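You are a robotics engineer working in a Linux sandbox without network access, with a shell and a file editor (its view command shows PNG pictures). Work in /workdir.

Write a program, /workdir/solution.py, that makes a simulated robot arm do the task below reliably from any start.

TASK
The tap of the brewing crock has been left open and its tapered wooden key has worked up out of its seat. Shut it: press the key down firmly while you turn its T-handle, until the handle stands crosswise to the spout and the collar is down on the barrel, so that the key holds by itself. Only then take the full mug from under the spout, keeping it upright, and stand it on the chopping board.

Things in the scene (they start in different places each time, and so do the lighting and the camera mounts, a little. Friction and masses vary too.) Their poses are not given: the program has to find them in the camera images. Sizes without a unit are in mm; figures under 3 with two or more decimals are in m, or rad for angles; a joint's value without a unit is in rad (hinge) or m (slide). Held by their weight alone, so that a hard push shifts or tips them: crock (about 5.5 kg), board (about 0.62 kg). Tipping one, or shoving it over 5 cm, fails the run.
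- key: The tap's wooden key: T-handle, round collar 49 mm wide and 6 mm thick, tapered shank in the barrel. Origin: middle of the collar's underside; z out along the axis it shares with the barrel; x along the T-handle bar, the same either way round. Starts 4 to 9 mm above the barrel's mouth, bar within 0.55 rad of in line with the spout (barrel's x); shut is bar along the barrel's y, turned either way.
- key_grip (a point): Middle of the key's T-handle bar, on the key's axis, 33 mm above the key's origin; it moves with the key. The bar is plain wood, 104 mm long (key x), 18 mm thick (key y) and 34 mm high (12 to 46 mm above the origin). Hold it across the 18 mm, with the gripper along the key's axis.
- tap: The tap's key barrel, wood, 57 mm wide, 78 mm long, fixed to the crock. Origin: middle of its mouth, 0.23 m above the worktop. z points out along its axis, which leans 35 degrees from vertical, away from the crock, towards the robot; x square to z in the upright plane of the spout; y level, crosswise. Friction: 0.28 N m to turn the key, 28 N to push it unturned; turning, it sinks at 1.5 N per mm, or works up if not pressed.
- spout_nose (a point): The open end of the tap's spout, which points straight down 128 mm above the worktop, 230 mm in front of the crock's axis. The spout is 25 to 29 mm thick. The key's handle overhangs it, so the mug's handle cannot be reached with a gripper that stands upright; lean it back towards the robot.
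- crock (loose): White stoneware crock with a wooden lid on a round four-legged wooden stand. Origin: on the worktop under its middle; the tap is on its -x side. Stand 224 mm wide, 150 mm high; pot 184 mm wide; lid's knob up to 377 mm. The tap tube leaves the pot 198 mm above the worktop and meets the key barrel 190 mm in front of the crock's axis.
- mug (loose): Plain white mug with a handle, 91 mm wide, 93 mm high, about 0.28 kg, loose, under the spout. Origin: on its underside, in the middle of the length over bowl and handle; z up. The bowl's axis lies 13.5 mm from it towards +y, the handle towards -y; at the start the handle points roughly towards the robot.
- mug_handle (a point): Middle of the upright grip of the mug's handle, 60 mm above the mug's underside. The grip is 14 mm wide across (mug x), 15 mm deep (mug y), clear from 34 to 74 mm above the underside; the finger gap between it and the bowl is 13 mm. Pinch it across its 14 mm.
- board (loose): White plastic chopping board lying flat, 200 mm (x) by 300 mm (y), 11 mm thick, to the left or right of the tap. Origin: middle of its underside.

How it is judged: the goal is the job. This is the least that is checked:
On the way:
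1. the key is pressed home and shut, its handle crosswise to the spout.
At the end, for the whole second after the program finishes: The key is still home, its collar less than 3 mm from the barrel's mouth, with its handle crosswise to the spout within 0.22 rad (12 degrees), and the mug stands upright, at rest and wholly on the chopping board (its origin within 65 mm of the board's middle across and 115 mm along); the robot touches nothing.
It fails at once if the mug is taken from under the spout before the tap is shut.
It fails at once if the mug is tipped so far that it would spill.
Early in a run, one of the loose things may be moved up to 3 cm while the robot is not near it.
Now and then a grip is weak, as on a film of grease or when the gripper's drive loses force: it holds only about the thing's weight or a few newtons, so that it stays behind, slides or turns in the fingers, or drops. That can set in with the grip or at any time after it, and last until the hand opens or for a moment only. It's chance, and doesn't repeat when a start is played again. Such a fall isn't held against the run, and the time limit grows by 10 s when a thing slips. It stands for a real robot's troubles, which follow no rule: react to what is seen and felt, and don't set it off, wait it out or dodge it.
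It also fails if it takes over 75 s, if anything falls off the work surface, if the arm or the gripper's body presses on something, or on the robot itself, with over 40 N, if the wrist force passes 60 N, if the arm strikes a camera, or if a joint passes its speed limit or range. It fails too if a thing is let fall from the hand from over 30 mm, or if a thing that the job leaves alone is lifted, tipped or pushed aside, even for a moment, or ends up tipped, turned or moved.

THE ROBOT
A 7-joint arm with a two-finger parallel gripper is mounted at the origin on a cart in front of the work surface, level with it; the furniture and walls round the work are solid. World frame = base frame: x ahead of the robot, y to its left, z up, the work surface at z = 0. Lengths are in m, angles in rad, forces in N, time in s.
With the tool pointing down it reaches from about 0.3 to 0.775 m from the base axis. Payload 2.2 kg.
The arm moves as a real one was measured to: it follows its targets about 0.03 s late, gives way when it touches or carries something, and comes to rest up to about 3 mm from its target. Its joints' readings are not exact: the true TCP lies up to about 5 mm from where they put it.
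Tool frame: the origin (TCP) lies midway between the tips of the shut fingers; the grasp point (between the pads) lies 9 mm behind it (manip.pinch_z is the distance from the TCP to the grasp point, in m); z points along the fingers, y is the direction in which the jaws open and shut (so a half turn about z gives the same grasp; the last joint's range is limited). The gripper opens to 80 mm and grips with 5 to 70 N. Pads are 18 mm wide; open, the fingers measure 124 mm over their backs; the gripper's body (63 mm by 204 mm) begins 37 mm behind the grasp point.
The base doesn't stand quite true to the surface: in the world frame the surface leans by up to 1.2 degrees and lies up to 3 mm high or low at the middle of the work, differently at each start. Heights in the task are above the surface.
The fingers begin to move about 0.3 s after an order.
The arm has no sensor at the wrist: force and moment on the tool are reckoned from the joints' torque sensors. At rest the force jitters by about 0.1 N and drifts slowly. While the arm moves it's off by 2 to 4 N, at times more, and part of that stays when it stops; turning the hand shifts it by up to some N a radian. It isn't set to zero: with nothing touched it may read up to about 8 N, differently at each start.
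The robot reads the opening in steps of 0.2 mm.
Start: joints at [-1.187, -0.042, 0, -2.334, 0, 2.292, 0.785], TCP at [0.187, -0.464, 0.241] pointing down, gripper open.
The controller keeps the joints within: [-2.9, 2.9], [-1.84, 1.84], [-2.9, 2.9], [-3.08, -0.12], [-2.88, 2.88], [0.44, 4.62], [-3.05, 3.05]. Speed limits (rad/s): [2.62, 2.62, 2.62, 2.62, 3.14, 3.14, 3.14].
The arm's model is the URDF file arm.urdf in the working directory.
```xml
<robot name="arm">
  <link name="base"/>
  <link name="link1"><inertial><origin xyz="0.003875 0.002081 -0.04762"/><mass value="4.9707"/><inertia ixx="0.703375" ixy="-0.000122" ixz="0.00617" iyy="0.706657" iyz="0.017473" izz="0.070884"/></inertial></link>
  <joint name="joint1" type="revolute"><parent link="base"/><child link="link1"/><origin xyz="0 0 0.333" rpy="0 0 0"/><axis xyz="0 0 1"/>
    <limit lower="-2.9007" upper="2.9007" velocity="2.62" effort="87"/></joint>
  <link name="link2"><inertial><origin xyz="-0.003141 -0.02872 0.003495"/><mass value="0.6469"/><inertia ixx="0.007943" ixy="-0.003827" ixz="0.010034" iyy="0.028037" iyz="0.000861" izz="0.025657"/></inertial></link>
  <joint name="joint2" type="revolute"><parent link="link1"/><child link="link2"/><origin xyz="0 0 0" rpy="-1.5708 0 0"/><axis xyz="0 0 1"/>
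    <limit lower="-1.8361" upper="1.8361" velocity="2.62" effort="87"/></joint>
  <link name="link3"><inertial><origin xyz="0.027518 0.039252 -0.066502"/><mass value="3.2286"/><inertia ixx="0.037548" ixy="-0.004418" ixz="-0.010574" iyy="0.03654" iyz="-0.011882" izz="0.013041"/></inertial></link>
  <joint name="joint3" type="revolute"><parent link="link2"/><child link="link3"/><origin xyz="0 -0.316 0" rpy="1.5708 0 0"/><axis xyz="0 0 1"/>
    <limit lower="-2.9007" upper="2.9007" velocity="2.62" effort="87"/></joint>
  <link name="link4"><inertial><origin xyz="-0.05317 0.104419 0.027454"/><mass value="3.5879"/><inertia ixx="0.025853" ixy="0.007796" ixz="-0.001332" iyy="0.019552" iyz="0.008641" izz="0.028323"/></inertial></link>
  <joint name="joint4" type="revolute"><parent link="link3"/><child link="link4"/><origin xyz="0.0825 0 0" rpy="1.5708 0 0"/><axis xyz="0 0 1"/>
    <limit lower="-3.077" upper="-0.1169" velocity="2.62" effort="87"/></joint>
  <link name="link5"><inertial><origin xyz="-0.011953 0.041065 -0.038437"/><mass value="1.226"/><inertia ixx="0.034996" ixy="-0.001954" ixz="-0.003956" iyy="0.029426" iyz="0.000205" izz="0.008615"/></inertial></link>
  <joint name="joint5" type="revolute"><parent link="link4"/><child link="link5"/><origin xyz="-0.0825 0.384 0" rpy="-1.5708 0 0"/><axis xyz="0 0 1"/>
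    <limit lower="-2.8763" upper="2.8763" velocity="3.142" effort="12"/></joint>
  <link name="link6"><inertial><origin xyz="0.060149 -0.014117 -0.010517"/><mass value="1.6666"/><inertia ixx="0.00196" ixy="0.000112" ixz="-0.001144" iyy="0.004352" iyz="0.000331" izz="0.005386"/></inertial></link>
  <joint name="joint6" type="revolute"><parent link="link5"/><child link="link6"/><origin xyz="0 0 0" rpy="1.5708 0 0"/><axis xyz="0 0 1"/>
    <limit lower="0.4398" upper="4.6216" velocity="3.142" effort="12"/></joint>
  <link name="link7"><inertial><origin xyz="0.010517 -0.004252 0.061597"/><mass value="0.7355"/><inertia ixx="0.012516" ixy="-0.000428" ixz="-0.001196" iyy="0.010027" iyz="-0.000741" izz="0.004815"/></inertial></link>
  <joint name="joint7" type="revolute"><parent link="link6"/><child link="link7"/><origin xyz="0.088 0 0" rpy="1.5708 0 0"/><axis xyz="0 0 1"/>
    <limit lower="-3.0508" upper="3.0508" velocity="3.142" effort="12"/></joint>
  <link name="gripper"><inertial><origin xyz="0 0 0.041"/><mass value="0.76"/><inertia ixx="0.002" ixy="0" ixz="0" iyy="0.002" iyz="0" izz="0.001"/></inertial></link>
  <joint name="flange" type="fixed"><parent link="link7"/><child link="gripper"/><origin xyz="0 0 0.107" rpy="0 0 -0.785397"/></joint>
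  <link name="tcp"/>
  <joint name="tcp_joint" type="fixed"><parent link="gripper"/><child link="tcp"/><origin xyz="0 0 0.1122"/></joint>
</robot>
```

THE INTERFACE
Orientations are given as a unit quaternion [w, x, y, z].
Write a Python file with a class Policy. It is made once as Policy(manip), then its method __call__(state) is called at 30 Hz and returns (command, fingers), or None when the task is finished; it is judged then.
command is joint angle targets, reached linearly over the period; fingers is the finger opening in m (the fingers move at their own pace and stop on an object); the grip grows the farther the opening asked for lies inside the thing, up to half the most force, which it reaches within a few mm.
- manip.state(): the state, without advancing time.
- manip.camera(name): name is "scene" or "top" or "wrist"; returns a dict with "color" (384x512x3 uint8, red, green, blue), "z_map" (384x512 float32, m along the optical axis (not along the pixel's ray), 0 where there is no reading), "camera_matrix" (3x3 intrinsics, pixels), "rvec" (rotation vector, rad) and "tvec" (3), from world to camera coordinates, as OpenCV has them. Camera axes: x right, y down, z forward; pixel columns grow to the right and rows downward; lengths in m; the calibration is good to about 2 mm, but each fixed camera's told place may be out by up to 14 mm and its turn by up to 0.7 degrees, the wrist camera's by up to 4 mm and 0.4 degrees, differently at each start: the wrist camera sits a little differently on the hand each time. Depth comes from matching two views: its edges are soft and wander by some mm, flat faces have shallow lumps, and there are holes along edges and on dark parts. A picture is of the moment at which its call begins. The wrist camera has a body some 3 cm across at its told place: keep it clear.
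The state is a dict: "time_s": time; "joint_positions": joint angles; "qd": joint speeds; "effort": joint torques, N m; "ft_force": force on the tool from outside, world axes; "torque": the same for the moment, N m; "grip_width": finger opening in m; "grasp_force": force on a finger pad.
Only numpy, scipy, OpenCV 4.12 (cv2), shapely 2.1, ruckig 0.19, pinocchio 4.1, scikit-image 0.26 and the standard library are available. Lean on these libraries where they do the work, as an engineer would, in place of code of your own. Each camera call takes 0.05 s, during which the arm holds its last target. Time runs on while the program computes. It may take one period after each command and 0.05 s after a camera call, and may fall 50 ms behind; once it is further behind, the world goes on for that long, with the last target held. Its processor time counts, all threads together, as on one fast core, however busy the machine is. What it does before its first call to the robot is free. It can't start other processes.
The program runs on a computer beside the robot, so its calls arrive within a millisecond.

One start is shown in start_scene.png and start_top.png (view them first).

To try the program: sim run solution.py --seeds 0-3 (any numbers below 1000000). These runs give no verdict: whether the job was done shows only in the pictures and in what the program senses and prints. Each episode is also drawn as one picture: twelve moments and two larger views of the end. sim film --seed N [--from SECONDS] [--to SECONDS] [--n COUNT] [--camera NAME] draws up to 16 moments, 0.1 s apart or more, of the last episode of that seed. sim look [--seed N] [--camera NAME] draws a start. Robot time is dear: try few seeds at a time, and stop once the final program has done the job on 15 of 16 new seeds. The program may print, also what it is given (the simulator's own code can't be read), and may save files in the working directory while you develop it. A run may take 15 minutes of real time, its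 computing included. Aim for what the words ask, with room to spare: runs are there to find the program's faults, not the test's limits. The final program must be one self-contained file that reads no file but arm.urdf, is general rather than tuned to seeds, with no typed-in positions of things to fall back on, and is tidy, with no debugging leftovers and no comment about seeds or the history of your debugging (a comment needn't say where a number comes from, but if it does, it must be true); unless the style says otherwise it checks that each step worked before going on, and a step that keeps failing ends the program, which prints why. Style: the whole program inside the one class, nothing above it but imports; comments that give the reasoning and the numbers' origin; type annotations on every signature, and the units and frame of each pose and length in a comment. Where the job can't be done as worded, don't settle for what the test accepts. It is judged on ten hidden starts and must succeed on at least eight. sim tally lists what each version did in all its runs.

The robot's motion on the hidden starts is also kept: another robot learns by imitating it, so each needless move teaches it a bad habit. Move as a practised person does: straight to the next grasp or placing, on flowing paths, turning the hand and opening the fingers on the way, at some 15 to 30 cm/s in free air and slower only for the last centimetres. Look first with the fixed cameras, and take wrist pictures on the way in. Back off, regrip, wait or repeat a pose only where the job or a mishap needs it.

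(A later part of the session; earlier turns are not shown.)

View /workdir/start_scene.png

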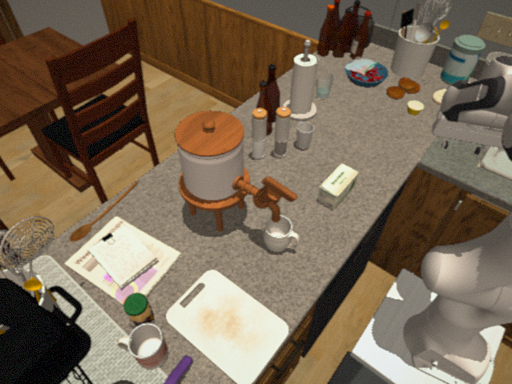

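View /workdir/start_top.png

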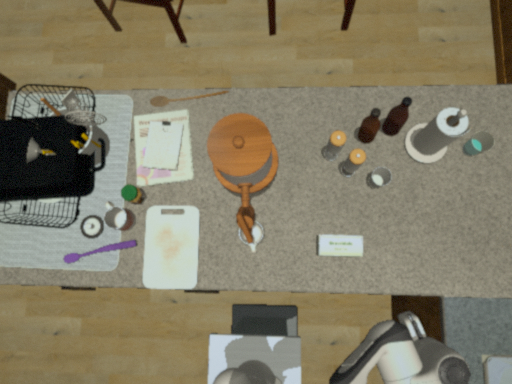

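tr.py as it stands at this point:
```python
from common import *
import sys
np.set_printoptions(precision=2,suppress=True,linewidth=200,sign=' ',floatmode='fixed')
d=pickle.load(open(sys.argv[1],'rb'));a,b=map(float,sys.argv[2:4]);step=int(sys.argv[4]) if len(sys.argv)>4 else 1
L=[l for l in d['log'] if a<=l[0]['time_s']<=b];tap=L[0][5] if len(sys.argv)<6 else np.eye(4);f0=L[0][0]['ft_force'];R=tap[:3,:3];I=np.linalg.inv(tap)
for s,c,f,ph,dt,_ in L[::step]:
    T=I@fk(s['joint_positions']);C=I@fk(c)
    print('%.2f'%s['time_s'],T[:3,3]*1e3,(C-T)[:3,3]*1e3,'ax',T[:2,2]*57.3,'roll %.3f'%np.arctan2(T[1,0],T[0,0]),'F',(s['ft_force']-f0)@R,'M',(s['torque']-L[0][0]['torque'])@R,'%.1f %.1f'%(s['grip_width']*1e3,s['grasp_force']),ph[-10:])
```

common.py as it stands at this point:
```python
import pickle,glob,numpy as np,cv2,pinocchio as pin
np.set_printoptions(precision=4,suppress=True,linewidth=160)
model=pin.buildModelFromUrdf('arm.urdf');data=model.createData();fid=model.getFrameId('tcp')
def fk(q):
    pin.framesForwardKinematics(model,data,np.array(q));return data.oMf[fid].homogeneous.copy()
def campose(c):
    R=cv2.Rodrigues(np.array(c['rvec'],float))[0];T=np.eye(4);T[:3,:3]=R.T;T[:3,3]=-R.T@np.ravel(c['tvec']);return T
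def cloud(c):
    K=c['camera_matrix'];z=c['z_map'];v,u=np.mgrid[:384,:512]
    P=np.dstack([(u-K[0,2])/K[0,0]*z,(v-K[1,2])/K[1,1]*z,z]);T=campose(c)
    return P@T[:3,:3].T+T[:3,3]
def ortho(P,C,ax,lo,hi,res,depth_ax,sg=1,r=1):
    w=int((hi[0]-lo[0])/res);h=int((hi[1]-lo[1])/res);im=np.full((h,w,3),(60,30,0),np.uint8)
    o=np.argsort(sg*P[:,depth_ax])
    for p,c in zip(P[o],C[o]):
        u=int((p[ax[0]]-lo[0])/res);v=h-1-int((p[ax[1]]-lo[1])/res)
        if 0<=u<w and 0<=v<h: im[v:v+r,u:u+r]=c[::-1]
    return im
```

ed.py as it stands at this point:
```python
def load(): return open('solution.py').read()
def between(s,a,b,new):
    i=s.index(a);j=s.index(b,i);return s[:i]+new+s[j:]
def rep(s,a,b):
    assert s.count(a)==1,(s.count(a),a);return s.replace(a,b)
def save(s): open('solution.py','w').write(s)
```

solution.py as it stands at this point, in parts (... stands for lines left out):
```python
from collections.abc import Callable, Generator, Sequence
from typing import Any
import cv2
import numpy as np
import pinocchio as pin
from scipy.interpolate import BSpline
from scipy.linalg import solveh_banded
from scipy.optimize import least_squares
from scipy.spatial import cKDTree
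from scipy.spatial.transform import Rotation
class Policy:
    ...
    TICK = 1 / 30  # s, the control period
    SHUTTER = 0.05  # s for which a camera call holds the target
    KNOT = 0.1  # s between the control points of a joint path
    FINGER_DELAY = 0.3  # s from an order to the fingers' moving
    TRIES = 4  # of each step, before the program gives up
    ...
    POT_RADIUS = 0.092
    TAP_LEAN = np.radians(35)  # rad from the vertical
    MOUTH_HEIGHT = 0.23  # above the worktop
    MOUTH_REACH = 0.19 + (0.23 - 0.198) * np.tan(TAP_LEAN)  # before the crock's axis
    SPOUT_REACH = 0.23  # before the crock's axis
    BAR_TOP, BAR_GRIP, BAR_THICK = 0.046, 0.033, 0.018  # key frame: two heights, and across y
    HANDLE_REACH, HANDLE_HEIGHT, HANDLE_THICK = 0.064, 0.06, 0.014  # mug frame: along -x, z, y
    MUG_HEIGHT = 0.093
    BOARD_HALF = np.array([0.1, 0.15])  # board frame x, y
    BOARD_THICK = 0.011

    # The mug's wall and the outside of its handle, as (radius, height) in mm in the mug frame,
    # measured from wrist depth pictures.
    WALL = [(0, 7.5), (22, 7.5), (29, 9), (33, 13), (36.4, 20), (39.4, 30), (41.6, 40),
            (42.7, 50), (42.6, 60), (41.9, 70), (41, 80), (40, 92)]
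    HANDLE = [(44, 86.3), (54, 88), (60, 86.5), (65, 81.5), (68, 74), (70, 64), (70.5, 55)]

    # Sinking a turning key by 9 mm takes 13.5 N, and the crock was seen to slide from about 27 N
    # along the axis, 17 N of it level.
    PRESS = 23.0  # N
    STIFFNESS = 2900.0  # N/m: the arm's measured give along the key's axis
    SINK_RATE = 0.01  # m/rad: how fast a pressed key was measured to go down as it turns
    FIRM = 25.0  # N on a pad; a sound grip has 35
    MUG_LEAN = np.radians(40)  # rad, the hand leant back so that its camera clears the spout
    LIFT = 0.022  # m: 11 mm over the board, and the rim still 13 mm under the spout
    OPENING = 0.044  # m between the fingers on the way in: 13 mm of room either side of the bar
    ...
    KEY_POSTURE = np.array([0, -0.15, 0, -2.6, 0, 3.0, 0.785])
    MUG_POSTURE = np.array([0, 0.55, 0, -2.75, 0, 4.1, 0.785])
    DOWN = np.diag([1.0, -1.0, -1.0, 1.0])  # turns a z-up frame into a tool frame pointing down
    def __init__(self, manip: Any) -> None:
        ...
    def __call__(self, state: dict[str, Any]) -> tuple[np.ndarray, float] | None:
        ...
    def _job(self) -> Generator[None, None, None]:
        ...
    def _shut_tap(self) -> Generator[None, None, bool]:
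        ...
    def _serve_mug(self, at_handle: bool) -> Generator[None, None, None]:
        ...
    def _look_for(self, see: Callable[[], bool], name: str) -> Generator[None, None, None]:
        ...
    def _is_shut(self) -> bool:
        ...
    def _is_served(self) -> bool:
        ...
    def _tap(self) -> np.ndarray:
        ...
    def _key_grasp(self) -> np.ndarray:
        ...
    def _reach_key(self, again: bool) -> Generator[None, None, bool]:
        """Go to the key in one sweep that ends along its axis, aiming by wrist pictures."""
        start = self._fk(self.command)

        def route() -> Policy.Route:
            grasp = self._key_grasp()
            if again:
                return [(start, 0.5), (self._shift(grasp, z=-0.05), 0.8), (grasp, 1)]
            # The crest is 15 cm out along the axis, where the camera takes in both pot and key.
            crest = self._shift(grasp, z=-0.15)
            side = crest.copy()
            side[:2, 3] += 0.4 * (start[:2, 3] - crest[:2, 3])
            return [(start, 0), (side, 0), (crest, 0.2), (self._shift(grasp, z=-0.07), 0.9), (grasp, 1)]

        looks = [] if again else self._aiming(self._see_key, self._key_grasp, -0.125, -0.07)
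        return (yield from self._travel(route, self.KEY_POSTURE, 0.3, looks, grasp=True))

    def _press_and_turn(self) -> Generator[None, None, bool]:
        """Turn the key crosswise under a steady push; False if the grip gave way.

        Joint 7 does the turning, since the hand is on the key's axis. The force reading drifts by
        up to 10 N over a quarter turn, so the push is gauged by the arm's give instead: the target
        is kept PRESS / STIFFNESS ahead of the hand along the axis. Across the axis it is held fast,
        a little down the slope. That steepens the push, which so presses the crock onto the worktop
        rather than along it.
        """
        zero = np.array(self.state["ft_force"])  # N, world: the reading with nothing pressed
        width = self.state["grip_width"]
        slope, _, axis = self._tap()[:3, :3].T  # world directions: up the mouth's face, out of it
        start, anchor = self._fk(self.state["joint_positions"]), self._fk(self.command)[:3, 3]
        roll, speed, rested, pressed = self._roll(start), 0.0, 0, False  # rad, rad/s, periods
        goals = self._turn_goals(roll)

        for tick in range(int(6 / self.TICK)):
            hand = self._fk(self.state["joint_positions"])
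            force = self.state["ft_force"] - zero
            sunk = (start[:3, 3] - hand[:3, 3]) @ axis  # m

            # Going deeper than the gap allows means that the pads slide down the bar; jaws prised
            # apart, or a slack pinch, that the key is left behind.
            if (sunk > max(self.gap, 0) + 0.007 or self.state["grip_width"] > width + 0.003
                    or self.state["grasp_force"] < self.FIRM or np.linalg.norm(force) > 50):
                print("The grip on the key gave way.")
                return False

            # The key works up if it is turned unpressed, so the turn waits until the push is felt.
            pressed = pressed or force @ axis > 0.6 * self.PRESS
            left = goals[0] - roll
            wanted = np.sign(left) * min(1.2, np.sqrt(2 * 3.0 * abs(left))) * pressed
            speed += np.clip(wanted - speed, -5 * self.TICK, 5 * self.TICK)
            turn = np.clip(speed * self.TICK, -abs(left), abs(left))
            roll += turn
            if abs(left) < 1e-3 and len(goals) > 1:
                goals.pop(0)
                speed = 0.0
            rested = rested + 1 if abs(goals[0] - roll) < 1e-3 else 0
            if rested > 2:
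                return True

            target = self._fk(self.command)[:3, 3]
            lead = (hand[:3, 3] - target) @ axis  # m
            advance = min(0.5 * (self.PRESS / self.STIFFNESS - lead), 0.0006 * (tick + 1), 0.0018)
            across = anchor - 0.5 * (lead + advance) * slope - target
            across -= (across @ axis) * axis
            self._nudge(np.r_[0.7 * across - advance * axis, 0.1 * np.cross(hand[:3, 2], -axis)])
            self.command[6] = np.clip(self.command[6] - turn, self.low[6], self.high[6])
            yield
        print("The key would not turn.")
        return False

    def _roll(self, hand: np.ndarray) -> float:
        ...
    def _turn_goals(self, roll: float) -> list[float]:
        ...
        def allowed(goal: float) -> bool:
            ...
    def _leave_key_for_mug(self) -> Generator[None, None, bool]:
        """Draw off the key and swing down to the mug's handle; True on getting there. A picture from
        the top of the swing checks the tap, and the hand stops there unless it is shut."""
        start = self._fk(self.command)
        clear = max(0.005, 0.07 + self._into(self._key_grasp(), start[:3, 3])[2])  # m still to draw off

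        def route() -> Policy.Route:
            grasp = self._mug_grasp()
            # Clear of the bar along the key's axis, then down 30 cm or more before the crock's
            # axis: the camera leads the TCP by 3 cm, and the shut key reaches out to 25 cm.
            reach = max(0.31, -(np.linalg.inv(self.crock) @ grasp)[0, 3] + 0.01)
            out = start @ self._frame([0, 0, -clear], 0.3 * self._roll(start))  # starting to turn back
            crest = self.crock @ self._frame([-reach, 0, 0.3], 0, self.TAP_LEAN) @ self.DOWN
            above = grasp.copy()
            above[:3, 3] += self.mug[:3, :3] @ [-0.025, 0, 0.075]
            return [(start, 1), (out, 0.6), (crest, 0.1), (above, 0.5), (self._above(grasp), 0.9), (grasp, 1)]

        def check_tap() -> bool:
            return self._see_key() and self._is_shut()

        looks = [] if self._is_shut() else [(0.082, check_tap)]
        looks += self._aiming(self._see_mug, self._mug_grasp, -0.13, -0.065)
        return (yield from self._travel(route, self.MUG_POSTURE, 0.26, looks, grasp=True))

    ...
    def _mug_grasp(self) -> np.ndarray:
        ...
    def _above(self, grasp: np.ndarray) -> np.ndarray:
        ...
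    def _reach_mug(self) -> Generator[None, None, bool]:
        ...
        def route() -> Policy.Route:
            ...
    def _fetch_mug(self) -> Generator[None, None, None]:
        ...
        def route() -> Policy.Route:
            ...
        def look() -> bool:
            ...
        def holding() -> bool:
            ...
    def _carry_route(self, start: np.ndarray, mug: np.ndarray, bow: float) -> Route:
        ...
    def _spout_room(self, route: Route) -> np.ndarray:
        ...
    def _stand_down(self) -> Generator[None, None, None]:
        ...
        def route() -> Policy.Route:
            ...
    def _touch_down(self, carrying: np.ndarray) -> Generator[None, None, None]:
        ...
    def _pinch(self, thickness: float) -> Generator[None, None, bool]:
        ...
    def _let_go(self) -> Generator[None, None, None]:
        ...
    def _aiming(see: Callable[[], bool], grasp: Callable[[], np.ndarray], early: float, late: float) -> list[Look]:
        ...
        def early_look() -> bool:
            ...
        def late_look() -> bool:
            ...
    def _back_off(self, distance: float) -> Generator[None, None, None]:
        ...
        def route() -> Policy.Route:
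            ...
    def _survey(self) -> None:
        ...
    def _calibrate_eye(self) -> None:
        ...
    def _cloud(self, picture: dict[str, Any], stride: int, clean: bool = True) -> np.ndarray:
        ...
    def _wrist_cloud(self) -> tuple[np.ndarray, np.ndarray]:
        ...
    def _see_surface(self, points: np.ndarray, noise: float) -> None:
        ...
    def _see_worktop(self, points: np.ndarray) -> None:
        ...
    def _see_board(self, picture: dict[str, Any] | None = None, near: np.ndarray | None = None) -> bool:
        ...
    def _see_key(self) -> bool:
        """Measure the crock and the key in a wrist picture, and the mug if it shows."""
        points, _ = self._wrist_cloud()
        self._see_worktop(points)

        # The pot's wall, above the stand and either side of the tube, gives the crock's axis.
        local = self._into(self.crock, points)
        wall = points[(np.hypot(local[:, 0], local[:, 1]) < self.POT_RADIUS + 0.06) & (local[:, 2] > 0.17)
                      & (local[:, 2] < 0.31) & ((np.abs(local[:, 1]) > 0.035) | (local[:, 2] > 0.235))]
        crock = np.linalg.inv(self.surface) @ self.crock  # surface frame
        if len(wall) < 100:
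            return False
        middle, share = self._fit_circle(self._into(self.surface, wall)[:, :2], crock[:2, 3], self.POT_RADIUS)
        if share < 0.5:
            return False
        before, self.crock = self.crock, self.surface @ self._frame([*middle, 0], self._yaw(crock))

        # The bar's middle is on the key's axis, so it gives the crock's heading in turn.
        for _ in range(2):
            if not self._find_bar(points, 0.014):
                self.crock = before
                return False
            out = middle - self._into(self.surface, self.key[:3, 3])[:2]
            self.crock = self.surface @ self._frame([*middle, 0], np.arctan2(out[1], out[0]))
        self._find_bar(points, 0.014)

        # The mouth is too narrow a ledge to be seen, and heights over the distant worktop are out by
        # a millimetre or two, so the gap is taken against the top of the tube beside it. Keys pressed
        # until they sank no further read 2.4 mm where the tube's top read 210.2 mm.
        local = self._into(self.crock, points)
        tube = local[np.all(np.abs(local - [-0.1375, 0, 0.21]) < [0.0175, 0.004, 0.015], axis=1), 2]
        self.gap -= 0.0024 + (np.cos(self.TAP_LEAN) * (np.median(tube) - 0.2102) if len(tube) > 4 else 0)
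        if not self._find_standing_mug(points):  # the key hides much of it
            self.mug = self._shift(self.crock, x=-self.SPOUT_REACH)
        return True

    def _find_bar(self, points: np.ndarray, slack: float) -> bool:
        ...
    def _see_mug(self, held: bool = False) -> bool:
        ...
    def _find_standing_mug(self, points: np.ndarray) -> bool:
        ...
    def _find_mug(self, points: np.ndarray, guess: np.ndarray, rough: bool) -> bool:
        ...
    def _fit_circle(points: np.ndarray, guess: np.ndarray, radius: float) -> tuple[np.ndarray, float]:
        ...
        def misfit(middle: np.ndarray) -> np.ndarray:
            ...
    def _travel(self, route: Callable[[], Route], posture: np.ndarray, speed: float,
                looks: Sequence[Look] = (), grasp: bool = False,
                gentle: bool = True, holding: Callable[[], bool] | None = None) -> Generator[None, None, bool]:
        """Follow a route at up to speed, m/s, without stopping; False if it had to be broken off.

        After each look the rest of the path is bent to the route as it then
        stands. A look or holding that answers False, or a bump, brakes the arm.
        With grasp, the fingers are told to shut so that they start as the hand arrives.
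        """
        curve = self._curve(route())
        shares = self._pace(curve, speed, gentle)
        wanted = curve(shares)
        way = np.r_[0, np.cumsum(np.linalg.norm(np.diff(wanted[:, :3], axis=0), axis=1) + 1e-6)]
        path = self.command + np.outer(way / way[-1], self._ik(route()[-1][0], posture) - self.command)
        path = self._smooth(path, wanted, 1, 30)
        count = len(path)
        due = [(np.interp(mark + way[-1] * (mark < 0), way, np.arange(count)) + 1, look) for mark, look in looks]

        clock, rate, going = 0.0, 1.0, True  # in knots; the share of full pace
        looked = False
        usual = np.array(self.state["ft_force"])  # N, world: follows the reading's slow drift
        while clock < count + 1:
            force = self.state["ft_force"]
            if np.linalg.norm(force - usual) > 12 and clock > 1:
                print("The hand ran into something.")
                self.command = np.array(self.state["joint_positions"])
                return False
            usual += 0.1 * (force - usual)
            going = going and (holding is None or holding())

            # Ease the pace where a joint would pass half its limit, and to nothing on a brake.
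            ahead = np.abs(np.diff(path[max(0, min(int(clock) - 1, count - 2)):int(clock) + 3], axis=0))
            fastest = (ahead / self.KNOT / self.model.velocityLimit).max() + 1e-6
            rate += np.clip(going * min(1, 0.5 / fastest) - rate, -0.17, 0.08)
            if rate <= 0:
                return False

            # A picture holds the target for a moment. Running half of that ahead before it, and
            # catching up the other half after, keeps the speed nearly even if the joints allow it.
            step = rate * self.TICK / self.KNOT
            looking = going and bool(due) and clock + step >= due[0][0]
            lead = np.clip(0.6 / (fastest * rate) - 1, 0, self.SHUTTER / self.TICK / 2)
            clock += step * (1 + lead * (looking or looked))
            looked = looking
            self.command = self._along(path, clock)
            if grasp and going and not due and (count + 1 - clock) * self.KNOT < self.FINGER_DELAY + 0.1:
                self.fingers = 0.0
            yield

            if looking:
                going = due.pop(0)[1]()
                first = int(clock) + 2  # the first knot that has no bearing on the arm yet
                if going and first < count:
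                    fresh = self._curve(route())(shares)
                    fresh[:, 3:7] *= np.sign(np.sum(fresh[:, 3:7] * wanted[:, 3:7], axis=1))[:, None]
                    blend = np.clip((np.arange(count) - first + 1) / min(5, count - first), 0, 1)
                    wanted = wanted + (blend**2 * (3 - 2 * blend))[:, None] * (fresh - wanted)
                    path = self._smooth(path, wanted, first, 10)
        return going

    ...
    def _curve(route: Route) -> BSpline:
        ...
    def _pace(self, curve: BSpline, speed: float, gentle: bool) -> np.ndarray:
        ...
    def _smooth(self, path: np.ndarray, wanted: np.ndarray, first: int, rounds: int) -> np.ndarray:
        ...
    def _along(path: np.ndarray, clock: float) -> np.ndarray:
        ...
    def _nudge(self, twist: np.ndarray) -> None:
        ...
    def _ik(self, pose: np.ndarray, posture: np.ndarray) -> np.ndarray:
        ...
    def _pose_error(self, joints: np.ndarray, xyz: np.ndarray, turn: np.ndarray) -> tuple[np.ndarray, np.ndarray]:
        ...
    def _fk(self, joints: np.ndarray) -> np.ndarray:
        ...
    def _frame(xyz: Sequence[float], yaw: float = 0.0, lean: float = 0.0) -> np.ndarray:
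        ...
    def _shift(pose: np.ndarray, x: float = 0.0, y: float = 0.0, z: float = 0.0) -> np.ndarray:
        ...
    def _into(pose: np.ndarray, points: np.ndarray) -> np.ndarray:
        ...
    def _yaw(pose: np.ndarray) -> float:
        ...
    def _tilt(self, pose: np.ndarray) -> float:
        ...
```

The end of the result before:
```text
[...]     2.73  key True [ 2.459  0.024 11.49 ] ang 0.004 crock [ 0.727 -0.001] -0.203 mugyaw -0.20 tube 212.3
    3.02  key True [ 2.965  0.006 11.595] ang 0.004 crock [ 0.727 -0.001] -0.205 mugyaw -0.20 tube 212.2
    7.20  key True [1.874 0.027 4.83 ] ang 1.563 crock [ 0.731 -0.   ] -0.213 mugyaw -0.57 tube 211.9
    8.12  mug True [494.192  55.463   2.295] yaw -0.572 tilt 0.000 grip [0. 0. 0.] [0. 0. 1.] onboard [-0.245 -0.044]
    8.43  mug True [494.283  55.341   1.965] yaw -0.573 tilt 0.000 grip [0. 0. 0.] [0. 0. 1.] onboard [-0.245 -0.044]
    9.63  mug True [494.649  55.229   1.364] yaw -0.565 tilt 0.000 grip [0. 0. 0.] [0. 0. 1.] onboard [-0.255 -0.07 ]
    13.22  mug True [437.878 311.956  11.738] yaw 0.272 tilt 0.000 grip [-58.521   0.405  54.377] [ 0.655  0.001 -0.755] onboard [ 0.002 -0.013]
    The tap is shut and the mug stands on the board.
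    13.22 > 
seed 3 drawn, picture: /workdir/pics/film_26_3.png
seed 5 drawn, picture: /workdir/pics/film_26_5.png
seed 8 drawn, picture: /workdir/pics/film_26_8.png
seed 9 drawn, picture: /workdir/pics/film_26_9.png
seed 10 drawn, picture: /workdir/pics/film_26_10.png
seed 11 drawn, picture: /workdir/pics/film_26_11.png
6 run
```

```bash
cd /workdir; python tr.py data/r_5113609976.pkl 4.1 6.6 2; python tr.py data/r_5098498461.pkl 4.1 6.4 4
cat > pl.py <<'E'
from common import *
import sys
ims=[]
for f in sys.argv[1:]:
    L=pickle.load(open(f,'rb'))['log'];im=np.full((220,1500,3),255,np.uint8);t=np.array([l[0]['time_s'] for l in L]);sc=1480/max(14,t[-1])
    V=np.array([pin.computeFrameJacobian(model,data,l[0]['joint_positions'],fid,pin.LOCAL_WORLD_ALIGNED)@l[0]['qd'] for l in L])
    for y in(0,.1,.2,.3):cv2.line(im,(0,int(210-y*500)),(1500,int(210-y*500)),(200,200,200))
    for s in range(int(t[-1])+1):cv2.putText(im,str(s),(int(s*sc),12),0,.4,0)
    for v,c in((np.linalg.norm(V[:,:3],axis=1)*500,(255,0,0)),(np.linalg.norm(V[:,3:],axis=1)*50,(0,0,255)),(np.array([l[0]['grip_width'] for l in L])*1000,(0,150,0))):
        cv2.polylines(im,[np.c_[t*sc,210-v].astype(np.int32)],0,c)
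    ims.append(im)
cv2.imwrite('a.png',np.vstack(ims))
E
python pl.py data/r_5113609976.pkl data/r_5098666380.pkl data/r_5098607438.pkl data/r_5098500035.pkl
```

View /workdir/a.png

View /workdir/pics/film_26_9.png

```text
4.10 [ 2.45 -0.26 35.75] [ 1.06  0.81  0.29] ax [-0.15  0.06] roll 0.004 F [ 0.00  0.00  0.00] M [ 0.00  0.00  0.00] 25.1 0.0 tap/_pinch
4.17 [  2.66   0.47  35.94] [ 0.91  0.08  0.10] ax [-0.09  0.13] roll 0.005 F [-0.11  4.56 -0.87] M [ 1.08  0.19 -0.00] 18.5 2.8 tap/_pinch
4.23 [  2.68   0.70  35.93] [ 0.37 -0.24 -1.21] ax [-0.09  0.12] roll 0.004 F [-0.32  2.35  0.55] M [ 0.54  0.23  0.02] 17.7 34.9 s_and_turn
4.30 [  2.52   0.76  35.74] [-0.64 -0.36 -3.65] ax [-0.07  0.08] roll 0.005 F [-0.50  0.39  7.91] M [ 0.04  0.14  0.05] 17.7 34.9 s_and_turn
4.37 [  2.47   0.83  35.36] [-1.67 -0.41 -5.77] ax [ 0.09  0.03] roll 0.009 F [-2.90 -3.13 25.75] M [-0.77  0.82  0.02] 17.7 34.9 s_and_turn
4.43 [  2.33   0.84  35.03] [-2.15 -0.34 -6.90] ax [ 0.34  0.02] roll 0.028 F [-3.28 -3.43 32.99] M [-1.01  0.89 -0.06] 17.7 34.9 s_and_turn
4.50 [  2.28   0.93  34.60] [-2.37 -0.40 -7.36] ax [ 0.49  0.01] roll 0.072 F [-1.70 -2.19 29.56] M [-0.64  0.51 -0.08] 17.7 35.0 s_and_turn
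4.57 [  2.32   1.05  33.97] [-2.49 -0.51 -7.46] ax [ 0.46  0.01] roll 0.138 F [-1.20 -3.08 28.71] M [-0.87  0.53 -0.11] 17.7 35.0 s_and_turn
4.63 [  2.34   1.11  33.15] [-2.49 -0.57 -7.38] ax [ 0.35  0.08] roll 0.219 F [-1.15 -2.33 30.84] M [-0.79  0.49 -0.06] 17.7 35.0 s_and_turn
4.70 [  2.34   1.17  32.36] [-2.47 -0.64 -7.33] ax [ 0.25  0.14] roll 0.299 F [-0.50 -2.30 28.46] M [-0.78  0.53 -0.10] 17.7 35.0 s_and_turn
4.77 [  2.37   1.27  31.60] [-2.47 -0.75 -7.29] ax [ 0.16  0.14] roll 0.379 F [-1.63 -1.27 28.33] M [-0.74  0.45 -0.04] 17.7 35.0 s_and_turn
4.83 [  2.37   1.33  30.81] [-2.45 -0.82 -7.24] ax [ 0.08  0.13] roll 0.458 F [-2.08 -0.01 28.48] M [-0.71  0.39 -0.00] 17.7 35.0 s_and_turn
4.90 [  2.39   1.41  30.03] [-2.45 -0.90 -7.21] ax [ 0.01  0.14] roll 0.538 F [-1.76 -0.21 28.16] M [-0.68  0.39 -0.03] 17.7 35.0 s_and_turn
4.97 [  2.39   1.47  29.24] [-2.43 -0.96 -7.17] ax [-0.05  0.16] roll 0.618 F [-2.14 -0.93 27.62] M [-0.65  0.37 -0.06] 17.7 35.0 s_and_turn
5.03 [  2.39   1.51  28.49] [-2.42 -1.01 -7.16] ax [-0.10  0.16] roll 0.698 F [-4.01 -0.86 34.99] M [-0.69  0.76 -0.18] 17.7 35.0 s_and_turn
5.10 [  2.57   1.70  28.35] [-2.73 -1.18 -7.49] ax [-0.05  0.12] roll 0.777 F [-4.12 -1.88 33.88] M [-0.67  0.67 -0.18] 17.7 35.0 s_and_turn
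5.17 [  2.64   1.77  28.21] [-2.88 -1.24 -7.64] ax [-0.02  0.08] roll 0.858 F [-3.44 -1.79 34.71] M [-0.64  0.66 -0.20] 17.7 35.0 s_and_turn
5.23 [  2.72   1.89  28.10] [-3.01 -1.35 -7.73] ax [-0.00  0.07] roll 0.938 F [-3.37 -0.95 34.41] M [-0.66  0.59 -0.20] 17.7 35.0 s_and_turn
5.30 [  2.82   1.99  27.97] [-3.13 -1.45 -7.76] ax [-0.00  0.07] roll 1.018 F [-3.59 -0.15 35.16] M [-0.61  0.53 -0.18] 17.7 35.0 s_and_turn
5.37 [  2.92   2.07  27.84] [-3.24 -1.52 -7.78] ax [-0.00  0.08] roll 1.098 F [-3.63 -0.39 35.67] M [-0.56  0.50 -0.19] 17.7 35.0 s_and_turn
5.43 [  3.01   2.16  27.74] [-3.33 -1.61 -7.79] ax [-0.00  0.08] roll 1.178 F [-3.39 -0.75 35.97] M [-0.51  0.49 -0.22] 17.7 35.0 s_and_turn
5.50 [  3.07   2.22  27.65] [-3.40 -1.68 -7.81] ax [ 0.00  0.08] roll 1.258 F [-3.65 -0.48 35.43] M [-0.52  0.49 -0.23] 17.7 35.0 s_and_turn
5.57 [  3.09   2.28  27.58] [-3.44 -1.73 -7.83] ax [ 0.00  0.08] roll 1.338 F [-3.77 -0.23 35.38] M [-0.52  0.49 -0.23] 17.7 35.0 s_and_turn
5.63 [  3.12   2.30  27.50] [-3.47 -1.75 -7.83] ax [-0.00  0.08] roll 1.413 F [-3.35  0.39 36.04] M [-0.44  0.51 -0.26] 17.7 35.0 s_and_turn
5.70 [  3.19   2.34  27.42] [-3.53 -1.79 -7.83] ax [-0.01  0.09] roll 1.474 F [-3.25  0.25 34.98] M [-0.45  0.51 -0.27] 17.7 35.0 s_and_turn
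5.77 [  3.27   2.35  27.32] [-3.61 -1.81 -7.82] ax [-0.01  0.10] roll 1.521 F [-2.39  0.19 35.23] M [-0.39  0.52 -0.33] 17.7 35.0 s_and_turn
5.83 [  3.39   2.37  27.22] [-3.73 -1.82 -7.81] ax [-0.02  0.10] roll 1.553 F [-2.91  0.20 34.97] M [-0.37  0.49 -0.29] 17.7 35.0 s_and_turn
5.90 [  3.49   2.38  27.12] [-3.82 -1.83 -7.80] ax [-0.02  0.11] roll 1.569 F [-2.36 -0.08 35.32] M [-0.28  0.50 -0.30] 17.7 35.0 s_and_turn
5.97 [  3.62   2.38  27.04] [-3.46 -1.61 -6.76] ax [-0.02  0.11] roll 1.570 F [-2.22  0.23 34.43] M [-0.28  0.50 -0.33] 17.7 35.0 ap/_let_go
6.03 [  3.76   2.47  27.10] [-2.46 -1.18 -4.57] ax [ 0.00  0.13] roll 1.570 F [-3.09 -0.54 32.89] M [-0.44  0.67 -0.34] 17.7 35.0 ap/_let_go
6.10 [  3.92   2.52  27.31] [-1.36 -0.62 -2.27] ax [ 0.05  0.14] roll 1.570 F [-4.22  0.17 24.89] M [-0.24  0.93 -0.31] 17.7 35.0 ap/_let_go
6.17 [  3.91   2.57  27.64] [-0.49 -0.25 -0.84] ax [ 0.11  0.13] roll 1.570 F [-1.95  1.45 11.77] M [-0.01  0.43 -0.25] 17.7 35.0 ap/_let_go
6.23 [  3.94   2.63  27.74] [-0.39 -0.25 -0.67] ax [ 0.13  0.13] roll 1.570 F [-1.73  1.49  8.30] M [-0.01  0.43 -0.24] 17.7 35.0 ap/_let_go
6.30 [  3.56   2.37  27.55] [ 0.00  0.01 -0.45] ax [ 0.07  0.09] roll 1.570 F [-0.15  1.36 -0.02] M [-0.03  0.11 -0.04] 21.2 0.0 ug/_travel
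6.37 [  3.22   2.20  27.42] [ 0.34  0.18  0.22] ax [ 0.03  0.07] roll 1.570 F [-0.23  1.59  0.26] M [-0.02  0.11 -0.04] 27.1 0.0 ug/_travel
6.43 [  3.40   1.97  27.44] [ 0.16  0.40  2.11] ax [ 0.02  0.07] roll 1.567 F [-0.27  2.25  0.03] M [-0.02  0.13 -0.03] 33.5 0.0 ug/_travel
6.50 [  4.03   1.52  28.03] [-0.50  0.84  5.10] ax [-0.02  0.19] roll 1.550 F [-0.70  2.19 -0.56] M [-0.05  0.10 -0.02] 40.1 0.0 ug/_travel
6.57 [  4.68   1.32  30.45] [-1.22  1.02  7.99] ax [-0.02  0.32] roll 1.525 F [-0.97  2.29 -0.33] M [-0.04  0.07  0.03] 43.1 0.0 ug/_travel
4.12 [  2.17   0.12  31.97] [ 1.11  0.19  0.52] ax [-0.10  0.07] roll -0.013 F [ 0.00  0.00  0.00] M [ 0.00  0.00  0.00] 21.6 0.0 tap/_pinch
4.26 [  2.24   0.53  32.03] [-0.03 -0.32 -2.82] ax [-0.06  0.08] roll -0.012 F [ 0.22  0.32  1.90] M [-0.04 -0.08  0.03] 17.7 35.0 s_and_turn
4.39 [  2.00   0.42  31.58] [-2.17 -0.17 -7.22] ax [ 0.16  0.12] roll -0.009 F [-1.17 -0.69 20.00] M [-0.21  0.33 -0.01] 17.7 35.0 s_and_turn
4.53 [  1.89   0.56  31.00] [-2.46 -0.26 -7.69] ax [ 0.33  0.14] roll 0.053 F [ 0.87 -1.03 20.98] M [-0.35 -0.17 -0.38] 17.7 35.0 s_and_turn
4.66 [  1.89   0.81  29.55] [-2.39 -0.52 -7.52] ax [ 0.23  0.15] roll 0.200 F [ 2.04 -0.62 19.04] M [-0.41 -0.66 -0.41] 17.7 35.0 s_and_turn
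4.79 [  1.87   1.11  27.98] [-2.33 -0.82 -7.48] ax [ 0.11  0.16] roll 0.360 F [ 1.86 -1.07 17.54] M [-0.57 -0.75 -0.28] 17.7 35.0 s_and_turn
4.92 [  1.80   1.38  26.40] [-2.25 -1.10 -7.46] ax [ 0.01  0.14] roll 0.520 F [ 0.13 -0.38 18.57] M [-0.27 -0.11 -0.22] 17.7 35.0 s_and_turn
5.06 [  1.72   1.61  24.87] [-2.15 -1.33 -7.48] ax [-0.08  0.12] roll 0.680 F [  0.08   1.08  25.27] M [ 0.22 -0.19 -0.75] 17.7 35.0 s_and_turn
5.19 [  1.51   1.84  24.87] [-2.13 -1.55 -7.87] ax [-0.05  0.10] roll 0.840 F [ 0.42 -0.01 24.79] M [-0.12 -0.18 -0.61] 17.7 35.0 s_and_turn
5.33 [  1.37   2.04  24.88] [-2.03 -1.74 -7.91] ax [-0.04  0.10] roll 1.000 F [-0.06 -1.14 23.21] M [-0.47 -0.52 -0.46] 17.7 35.0 s_and_turn
5.46 [  1.16   2.19  24.86] [-1.81 -1.90 -7.90] ax [-0.05  0.09] roll 1.161 F [-1.41 -2.12 23.38] M [-0.70 -0.44 -0.38] 17.7 35.0 s_and_turn
5.59 [  0.91   2.31  24.82] [-1.56 -2.01 -7.90] ax [-0.06  0.09] roll 1.321 F [-1.22 -3.67 25.12] M [-1.05 -0.53 -0.25] 17.7 35.0 s_and_turn
5.72 [  0.77   2.26  24.73] [-1.42 -1.96 -7.88] ax [-0.07  0.08] roll 1.462 F [ 1.40 -2.20 22.16] M [-0.73 -1.05 -0.41] 17.7 35.0 s_and_turn
5.86 [  0.74   2.18  24.67] [-1.39 -1.88 -7.89] ax [-0.08  0.08] roll 1.547 F [ 1.20 -2.14 23.13] M [-0.74 -0.77 -0.56] 17.7 35.0 s_and_turn
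5.99 [  0.73   2.10  24.63] [-1.20 -1.57 -6.89] ax [-0.08  0.07] roll 1.570 F [ 1.28 -0.94 22.33] M [-0.40 -0.83 -0.72] 17.7 35.0 ap/_let_go
6.12 [  0.91   2.22  24.87] [-0.54 -0.59 -2.28] ax [-0.04  0.09] roll 1.570 F [ 0.82 -1.56 15.39] M [-0.51 -0.71 -0.70] 17.7 35.0 ap/_let_go
6.26 [  0.92   2.30  25.16] [-0.21 -0.20 -0.54] ax [-0.01  0.10] roll 1.569 F [ 2.84 -1.45  4.74] M [-0.50 -1.12 -0.66] 17.7 35.0 ap/_let_go
6.39 [  0.45   2.15  24.76] [ 0.27 -0.05  0.42] ax [-0.08  0.09] roll 1.569 F [ 4.12 -2.37 -0.47] M [-0.69 -1.32 -0.43] 27.1 0.0 ug/_travel
```

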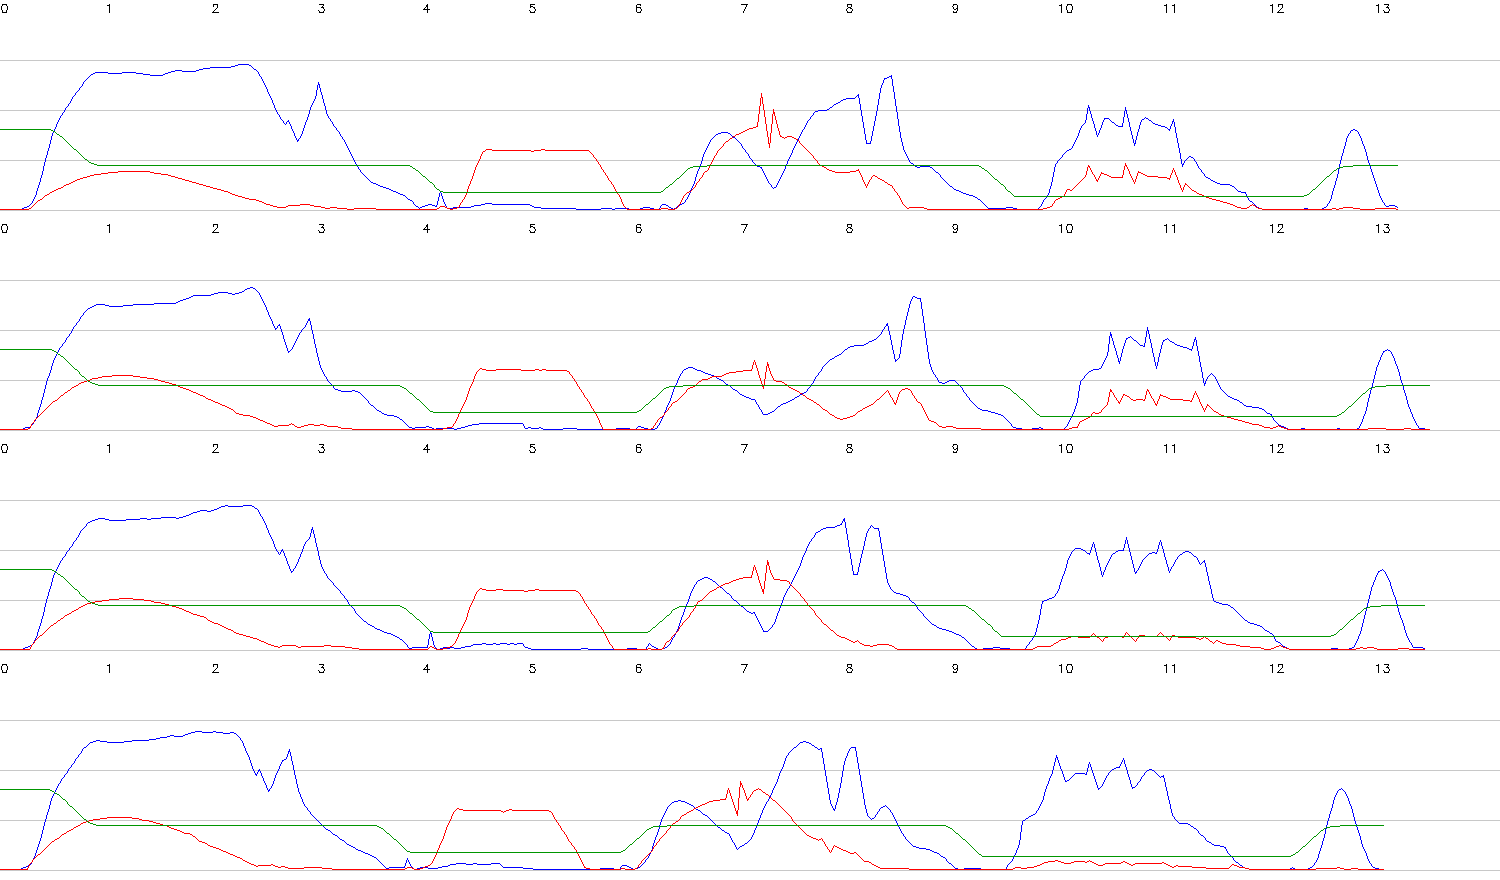

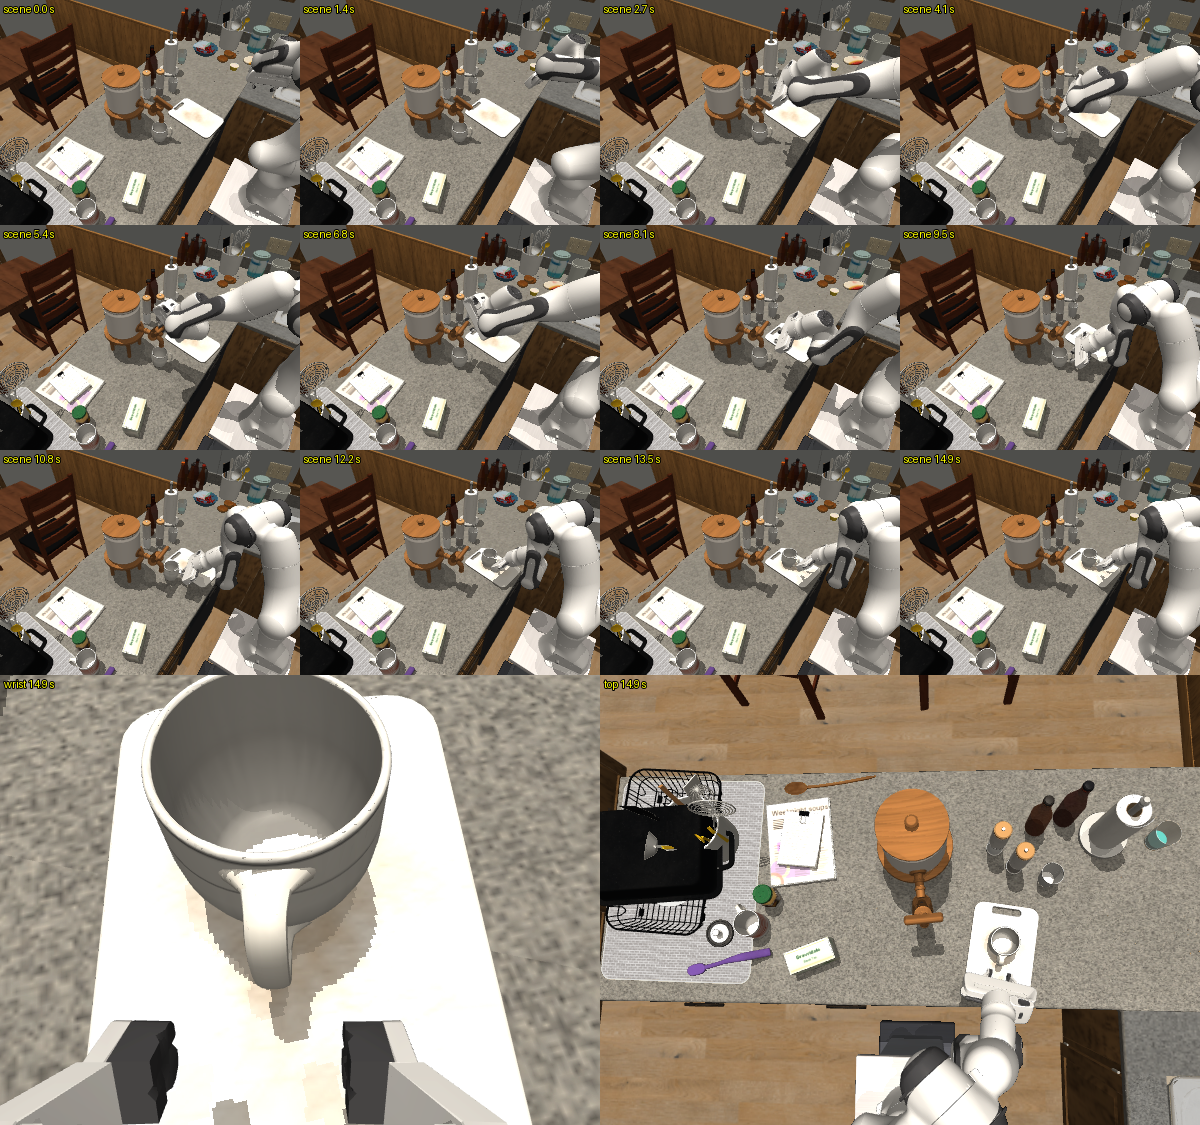

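```bash
cd /workdir; cat > e4.py <<'E'
from ed import *
s=load()
s=between(s,"    # Sinking a turning key by 9 mm","    SINK_RATE",'''    # Sinking a turning key by 9 mm takes 13.5 N; the crock was seen to slide from about 27 N.
    PRESS = 21.0  # N along the key's axis
''')
s=between(s,"        Joint 7 does the turning","        zero = np",'''        Joint 7 does the turning, since the hand is on the key's axis. The force reading drifts by
        up to 10 N over a quarter turn, so it is used only at first, to find how far the target must
        lead the hand to press with PRESS; the arm's give then keeps the push up as the key sinks.
        Across the axis the target is held fast, a little down the slope. That steepens the push,
        which so presses the crock onto the worktop rather than along it.
        """
''')
s=rep(s,"        goals = self._turn_goals(roll)\n","""        goals = self._turn_goals(roll)
        depth, turned = self.PRESS / 4000, 0.0  # m of lead (the arm gives at 3 to 4.5 N/mm); rad so far
""")
s=rep(s,"            roll += turn\n","            roll, turned = roll + turn, turned + abs(turn)\n")
s=rep(s,"            target = self._fk(self.command)[:3, 3]\n","""            if tick > 5 and turned < 0.4:
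                depth = np.clip(depth + 0.6e-4 * (self.PRESS - force @ axis), 0.004, 0.01)
            target = self._fk(self.command)[:3, 3]
""")
s=rep(s,"(self.PRESS / self.STIFFNESS - lead)","(depth - lead)")
s=rep(s,"np.cos(self.TAP_LEAN) * (np.median(tube) - 0.2102)","1.3 * (np.median(tube) - 0.2102)")
s=rep(s,"read 2.4 mm where the tube's top read 210.2 mm.","read 2.4 mm, plus 1.3 times what the tube's top read over 210.2 mm.")
s=rep(s,"np.clip(0.6 / (fastest * rate)","np.clip(0.78 / (fastest * rate)")
s=rep(s,"self.MUG_POSTURE, 0.26,","self.MUG_POSTURE, 0.24,")
s=rep(s,'''aiming by wrist pictures."""
        start = self._fk(self.command)
''','''aiming by wrist pictures."""
        start = self._fk(self.command)
        if again and abs(self.bar_angle) > 1.2 and self.bar_angle * self._roll(start) < 0:
            self.key = self.key @ self._frame([0, 0, 0], np.pi)  # the same bar, the nearer way round
''')
s=rep(s,"        return (yield from self._travel(route, self.KEY_POSTURE, 0.3, looks, grasp=True))","        posture = self.command if again else self.KEY_POSTURE\n        return (yield from self._travel(route, posture, 0.3, looks, grasp=True))")
save(s)
E
python e4.py
cat > fault.py <<'E'
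exec(open('dev.py').read())
D=Policy
# fault: (phase, delay after phase start, finger gap inside thing, hide force, duration)
class Policy(D):
    def __init__(s,m):
        super().__init__(m);s.t0=None;s.over=False;s.F=FAULT
    def __call__(s,st):
        ph,delay,inside,hide,dur=s.F;act=False
        if s.t0 is None and s.phase.endswith(ph): s.t0=st['time_s'];s.w=st['grip_width']
        if s.t0 is not None and not s.over:
            if s.fingers>0: s.over=True
            act=delay<=st['time_s']-s.t0<delay+dur and not s.over
            if hide and not s.over: st=dict(st,grasp_force=35.)
        r=super().__call__(st)
        if r is not None and act and s.fingers==0: return r[0],s.w-inside
        return r
E
mk(){ (echo "FAULT=$2"; cat fault.py) > $1; }
mk f1.py "('_fetch_mug/_travel',0.75,0.0001,True,9)"; mk f2.py "('_fetch_mug/_travel',1.05,0.0001,True,9)"; mk f3.py "('_press_and_turn',0.0,0.0001,True,9)"; mk f4.py "('_fetch_mug/_travel',0.4,-0.004,False,9)"
for i in 1 2 3 4; do sim run f$i.py --seeds $((11+i)) > l$i.txt; done; cat l[1-4].txt | cut -c1-190
```

```text
seed 12: ran (14.76 s, 0.07 s of it while the program computed)
  peaks (forces smoothed over 0.04 s; joint_speed as a share of its limit): {'wrist_N': 28.71, 'joint_speed': 0.59}
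  printed:
    data/r_5222449827.pkl
    0.00 > _shut_tap/_reach_key/_travel
    2.84  key True [ 1.862 -0.027  9.012] ang 0.381 crock [0.734 0.046] -0.140 mugyaw -0.14 tube 210.1
    3.16  key True [2.286 0.009 9.203] ang 0.386 crock [0.734 0.046] -0.143 mugyaw -0.14 tube 210.3
    4.08 > _shut_tap/_pinch
    4.31 > _shut_tap/_press_and_turn
    5.74 > _shut_tap/_let_go
    6.11 > _shut_tap/_leave_key_for_mug/_travel
    7.04  key True [1.749 0.004 2.531] ang 1.553 crock [0.733 0.047] -0.144 mugyaw -0.51 tube 210.3
    8.09  mug True [499.844  75.05    0.346] yaw -0.520 tilt 0.000 grip [0. 0. 0.] [0. 0. 1.] onboard [-0.24  -0.025]
    8.41  mug True [500.108  74.796   0.081] yaw -0.513 tilt 0.000 grip [0. 0. 0.] [0. 0. 1.] onboard [-0.24  -0.025]
    9.32 > _serve_mug/_fetch_mug/_pinch
    9.57  mug True [500.335  73.855   0.066] yaw -0.519 tilt 0.000 grip [0. 0. 0.] [0. 0. 1.] onboard [-0.256 -0.035]
    9.57 > _serve_mug/_fetch_mug/_travel
    11.01  mug True [474.456 269.939  13.312] yaw 0.077 tilt 0.129 grip [-58.052   0.201  54.399] [ 0.738  0.009 -0.675] onboard [-0.06 -0.01]
    The mug slipped: standing it down.
    11.22  mug True [472.438 293.469  13.21 ] yaw 0.158 tilt 0.130 grip [-58.062   0.593  54.365] [ 0.739  0.003 -0.673] onboard [-0.037 -0.008]
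    11.22 > _serve_mug/_fetch_mug/_stand_down/_travel
    12.21 > _serve_mug/_let_go
    12.57 > _serve_mug/_back_off/_travel
    13.41  mug True [470.703 308.776  11.114] yaw 0.143 tilt 0.000 grip [-58.062   0.593  54.365] [ 0.739  0.003 -0.673] onboard [-0.021 -0.006]
    The tap is shut and the mug stands on the board.
    13.41 > 
seed 12 drawn, picture: /workdir/pics/film_27_12.png
1 run
seed 13: ran (14.99 s, 0.06 s of it while the program computed)
  peaks (forces smoothed over 0.04 s; joint_speed as a share of its limit): {'wrist_N': 29.79, 'joint_speed': 0.54}
  printed:
    data/r_5238485966.pkl
    0.00 > _shut_tap/_reach_key/_travel
    2.73  key True [2.651 0.005 8.499] ang -0.350 crock [0.771 0.036] -0.099 mugyaw -0.10 tube 210.3
    3.04  key True [ 2.696 -0.002  8.523] ang -0.352 crock [0.771 0.036] -0.099 mugyaw -0.10 tube 210.0
    3.96 > _shut_tap/_pinch
    4.19 > _shut_tap/_press_and_turn
    6.22 > _shut_tap/_let_go
    6.59 > _shut_tap/_leave_key_for_mug/_travel
    7.53  key True [1.609 0.034 1.993] ang 1.563 crock [0.772 0.038] -0.108 mugyaw -0.60 tube 209.8
    8.57  mug True [532.618  66.808   0.236] yaw -0.594 tilt 0.000 grip [0. 0. 0.] [0. 0. 1.] onboard [-0.252 -0.026]
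    8.89  mug True [532.531  67.34   -0.316] yaw -0.601 tilt 0.000 grip [0. 0. 0.] [0. 0. 1.] onboard [-0.252 -0.026]
    9.81 > _serve_mug/_fetch_mug/_pinch
    10.06  mug True [532.483  66.909  -0.048] yaw -0.597 tilt 0.000 grip [0. 0. 0.] [0. 0. 1.] onboard [-0.252 -0.026]
    10.06 > _serve_mug/_fetch_mug/_travel
    12.44 > _serve_mug/_let_go
    12.81 > _serve_mug/_back_off/_travel
    13.64  mug True [492.377 316.36   10.548] yaw 0.214 tilt 0.000 grip [-58.726   0.119  53.626] [ 0.65   0.003 -0.76 ] onboard [-0.    -0.013]
    The tap is shut and the mug stands on the board.
    13.64 > 
seed 13 drawn, picture: /workdir/pics/film_28_13.png
1 run
seed 14: ran (15.14 s, 0.06 s of it while the program computed)
  peaks (forces smoothed over 0.04 s; joint_speed as a share of its limit): {'wrist_N': 26.66, 'joint_speed': 0.64}
  printed:
    data/r_5255821828.pkl
    0.00 > _shut_tap/_reach_key/_travel
    2.56  key True [ 2.364 -0.007  9.187] ang 0.131 crock [ 0.769 -0.007] 0.166 mugyaw 0.17 tube 210.6
    2.84  key True [ 2.824 -0.005  9.301] ang 0.136 crock [ 0.769 -0.006] 0.168 mugyaw 0.17 tube 210.6
    3.79 > _shut_tap/_pinch
    3.99 > _shut_tap/_press_and_turn
    5.66 > _shut_tap/_let_go
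    6.03 > _shut_tap/_leave_key_for_mug/_travel
    7.16  key True [1.811 0.011 2.673] ang 1.538 crock [ 0.769 -0.007] 0.164 mugyaw 0.37 tube 210.5
    8.24  mug True [542.473 -44.432   0.814] yaw 0.377 tilt 0.000 grip [0. 0. 0.] [0. 0. 1.] onboard [-0.343 -0.124]
    8.53  mug True [542.996 -44.414   0.402] yaw 0.381 tilt 0.000 grip [0. 0. 0.] [0. 0. 1.] onboard [-0.343 -0.124]
    9.47 > _serve_mug/_fetch_mug/_pinch
    9.72  mug True [543.347 -44.266   0.3  ] yaw 0.382 tilt 0.000 grip [0. 0. 0.] [0. 0. 1.] onboard [-0.332 -0.128]
    9.72 > _serve_mug/_fetch_mug/_travel
    12.59 > _serve_mug/_let_go
    12.96 > _serve_mug/_back_off/_travel
    13.79  mug True [485.996 310.549  11.046] yaw 0.521 tilt 0.000 grip [-58.797   0.173  54.184] [ 0.651 -0.001 -0.759] onboard [ 0.007 -0.01 ]
    The tap is shut and the mug stands on the board.
    13.79 > 
seed 14 drawn, picture: /workdir/pics/film_29_14.png
1 run
seed 15: ran (19.09 s, 0.06 s of it while the program computed)
  peaks (forces smoothed over 0.04 s; joint_speed as a share of its limit): {'wrist_N': 29.94, 'joint_speed': 0.57}
  printed:
    data/r_5271735223.pkl
    0.00 > _shut_tap/_reach_key/_travel
    2.83  key True [ 2.469 -0.015  7.493] ang -0.255 crock [0.757 0.036] -0.190 mugyaw -0.19 tube 209.7
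    3.11  key True [2.635 0.005 7.455] ang -0.245 crock [0.758 0.036] -0.192 mugyaw -0.19 tube 209.5
    4.06 > _shut_tap/_pinch
    4.29 > _shut_tap/_press_and_turn
    6.22 > _shut_tap/_let_go
    6.59 > _shut_tap/_leave_key_for_mug/_travel
    7.53  key True [1.655 0.04  0.861] ang 1.560 crock [0.757 0.034] -0.203 mugyaw -0.36 tube 209.0
    8.41  mug True [530.933  76.244  -0.798] yaw -0.347 tilt 0.000 grip [0. 0. 0.] [0. 0. 1.] onboard [-0.245 -0.051]
    8.72  mug True [531.715  76.15   -0.711] yaw -0.350 tilt 0.000 grip [0. 0. 0.] [0. 0. 1.] onboard [-0.246 -0.051]
    9.64 > _serve_mug/_fetch_mug/_pinch
    9.89  mug True [532.384  75.389  -1.117] yaw -0.353 tilt 0.000 grip [0. 0. 0.] [0. 0. 1.] onboard [-0.276 -0.044]
    9.89 > _serve_mug/_fetch_mug/_travel
    The mug slipped: standing it down.
    10.96 > _serve_mug/_fetch_mug/_stand_down/_travel
    11.54 > _serve_mug/_let_go
    11.91 > _serve_mug/_back_off/_travel
    12.74  mug True [507.919 167.536  -0.715] yaw -0.255 tilt 0.000 grip [-59.524  -3.513  76.671] [ 0.637  0.148 -0.756] onboard [-0.182 -0.029]
    The mug is not on the board yet: taking it again.
    12.74 > _serve_mug/_reach_mug/_travel
    14.09 > _serve_mug/_fetch_mug/_pinch
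    14.38  mug True [508.73  167.094  -1.158] yaw -0.255 tilt 0.000 grip [-59.524  -3.513  76.671] [ 0.637  0.148 -0.756] onboard [-0.182 -0.03 ]
    14.38 > _serve_mug/_fetch_mug/_travel
    16.44 > _serve_mug/_fetch_mug/_touch_down
    16.54 > _serve_mug/_let_go
    16.91 > _serve_mug/_back_off/_travel
    17.74  mug True [471.055 349.081   8.63 ] yaw 0.384 tilt 0.000 grip [-59.47   -0.099  53.474] [ 0.651  0.002 -0.759] onboard [ 0.003 -0.012]
    The tap is shut and the mug stands on the board.
    17.74 > 
seed 15 drawn, picture: /workdir/pics/film_30_15.png
1 run
```

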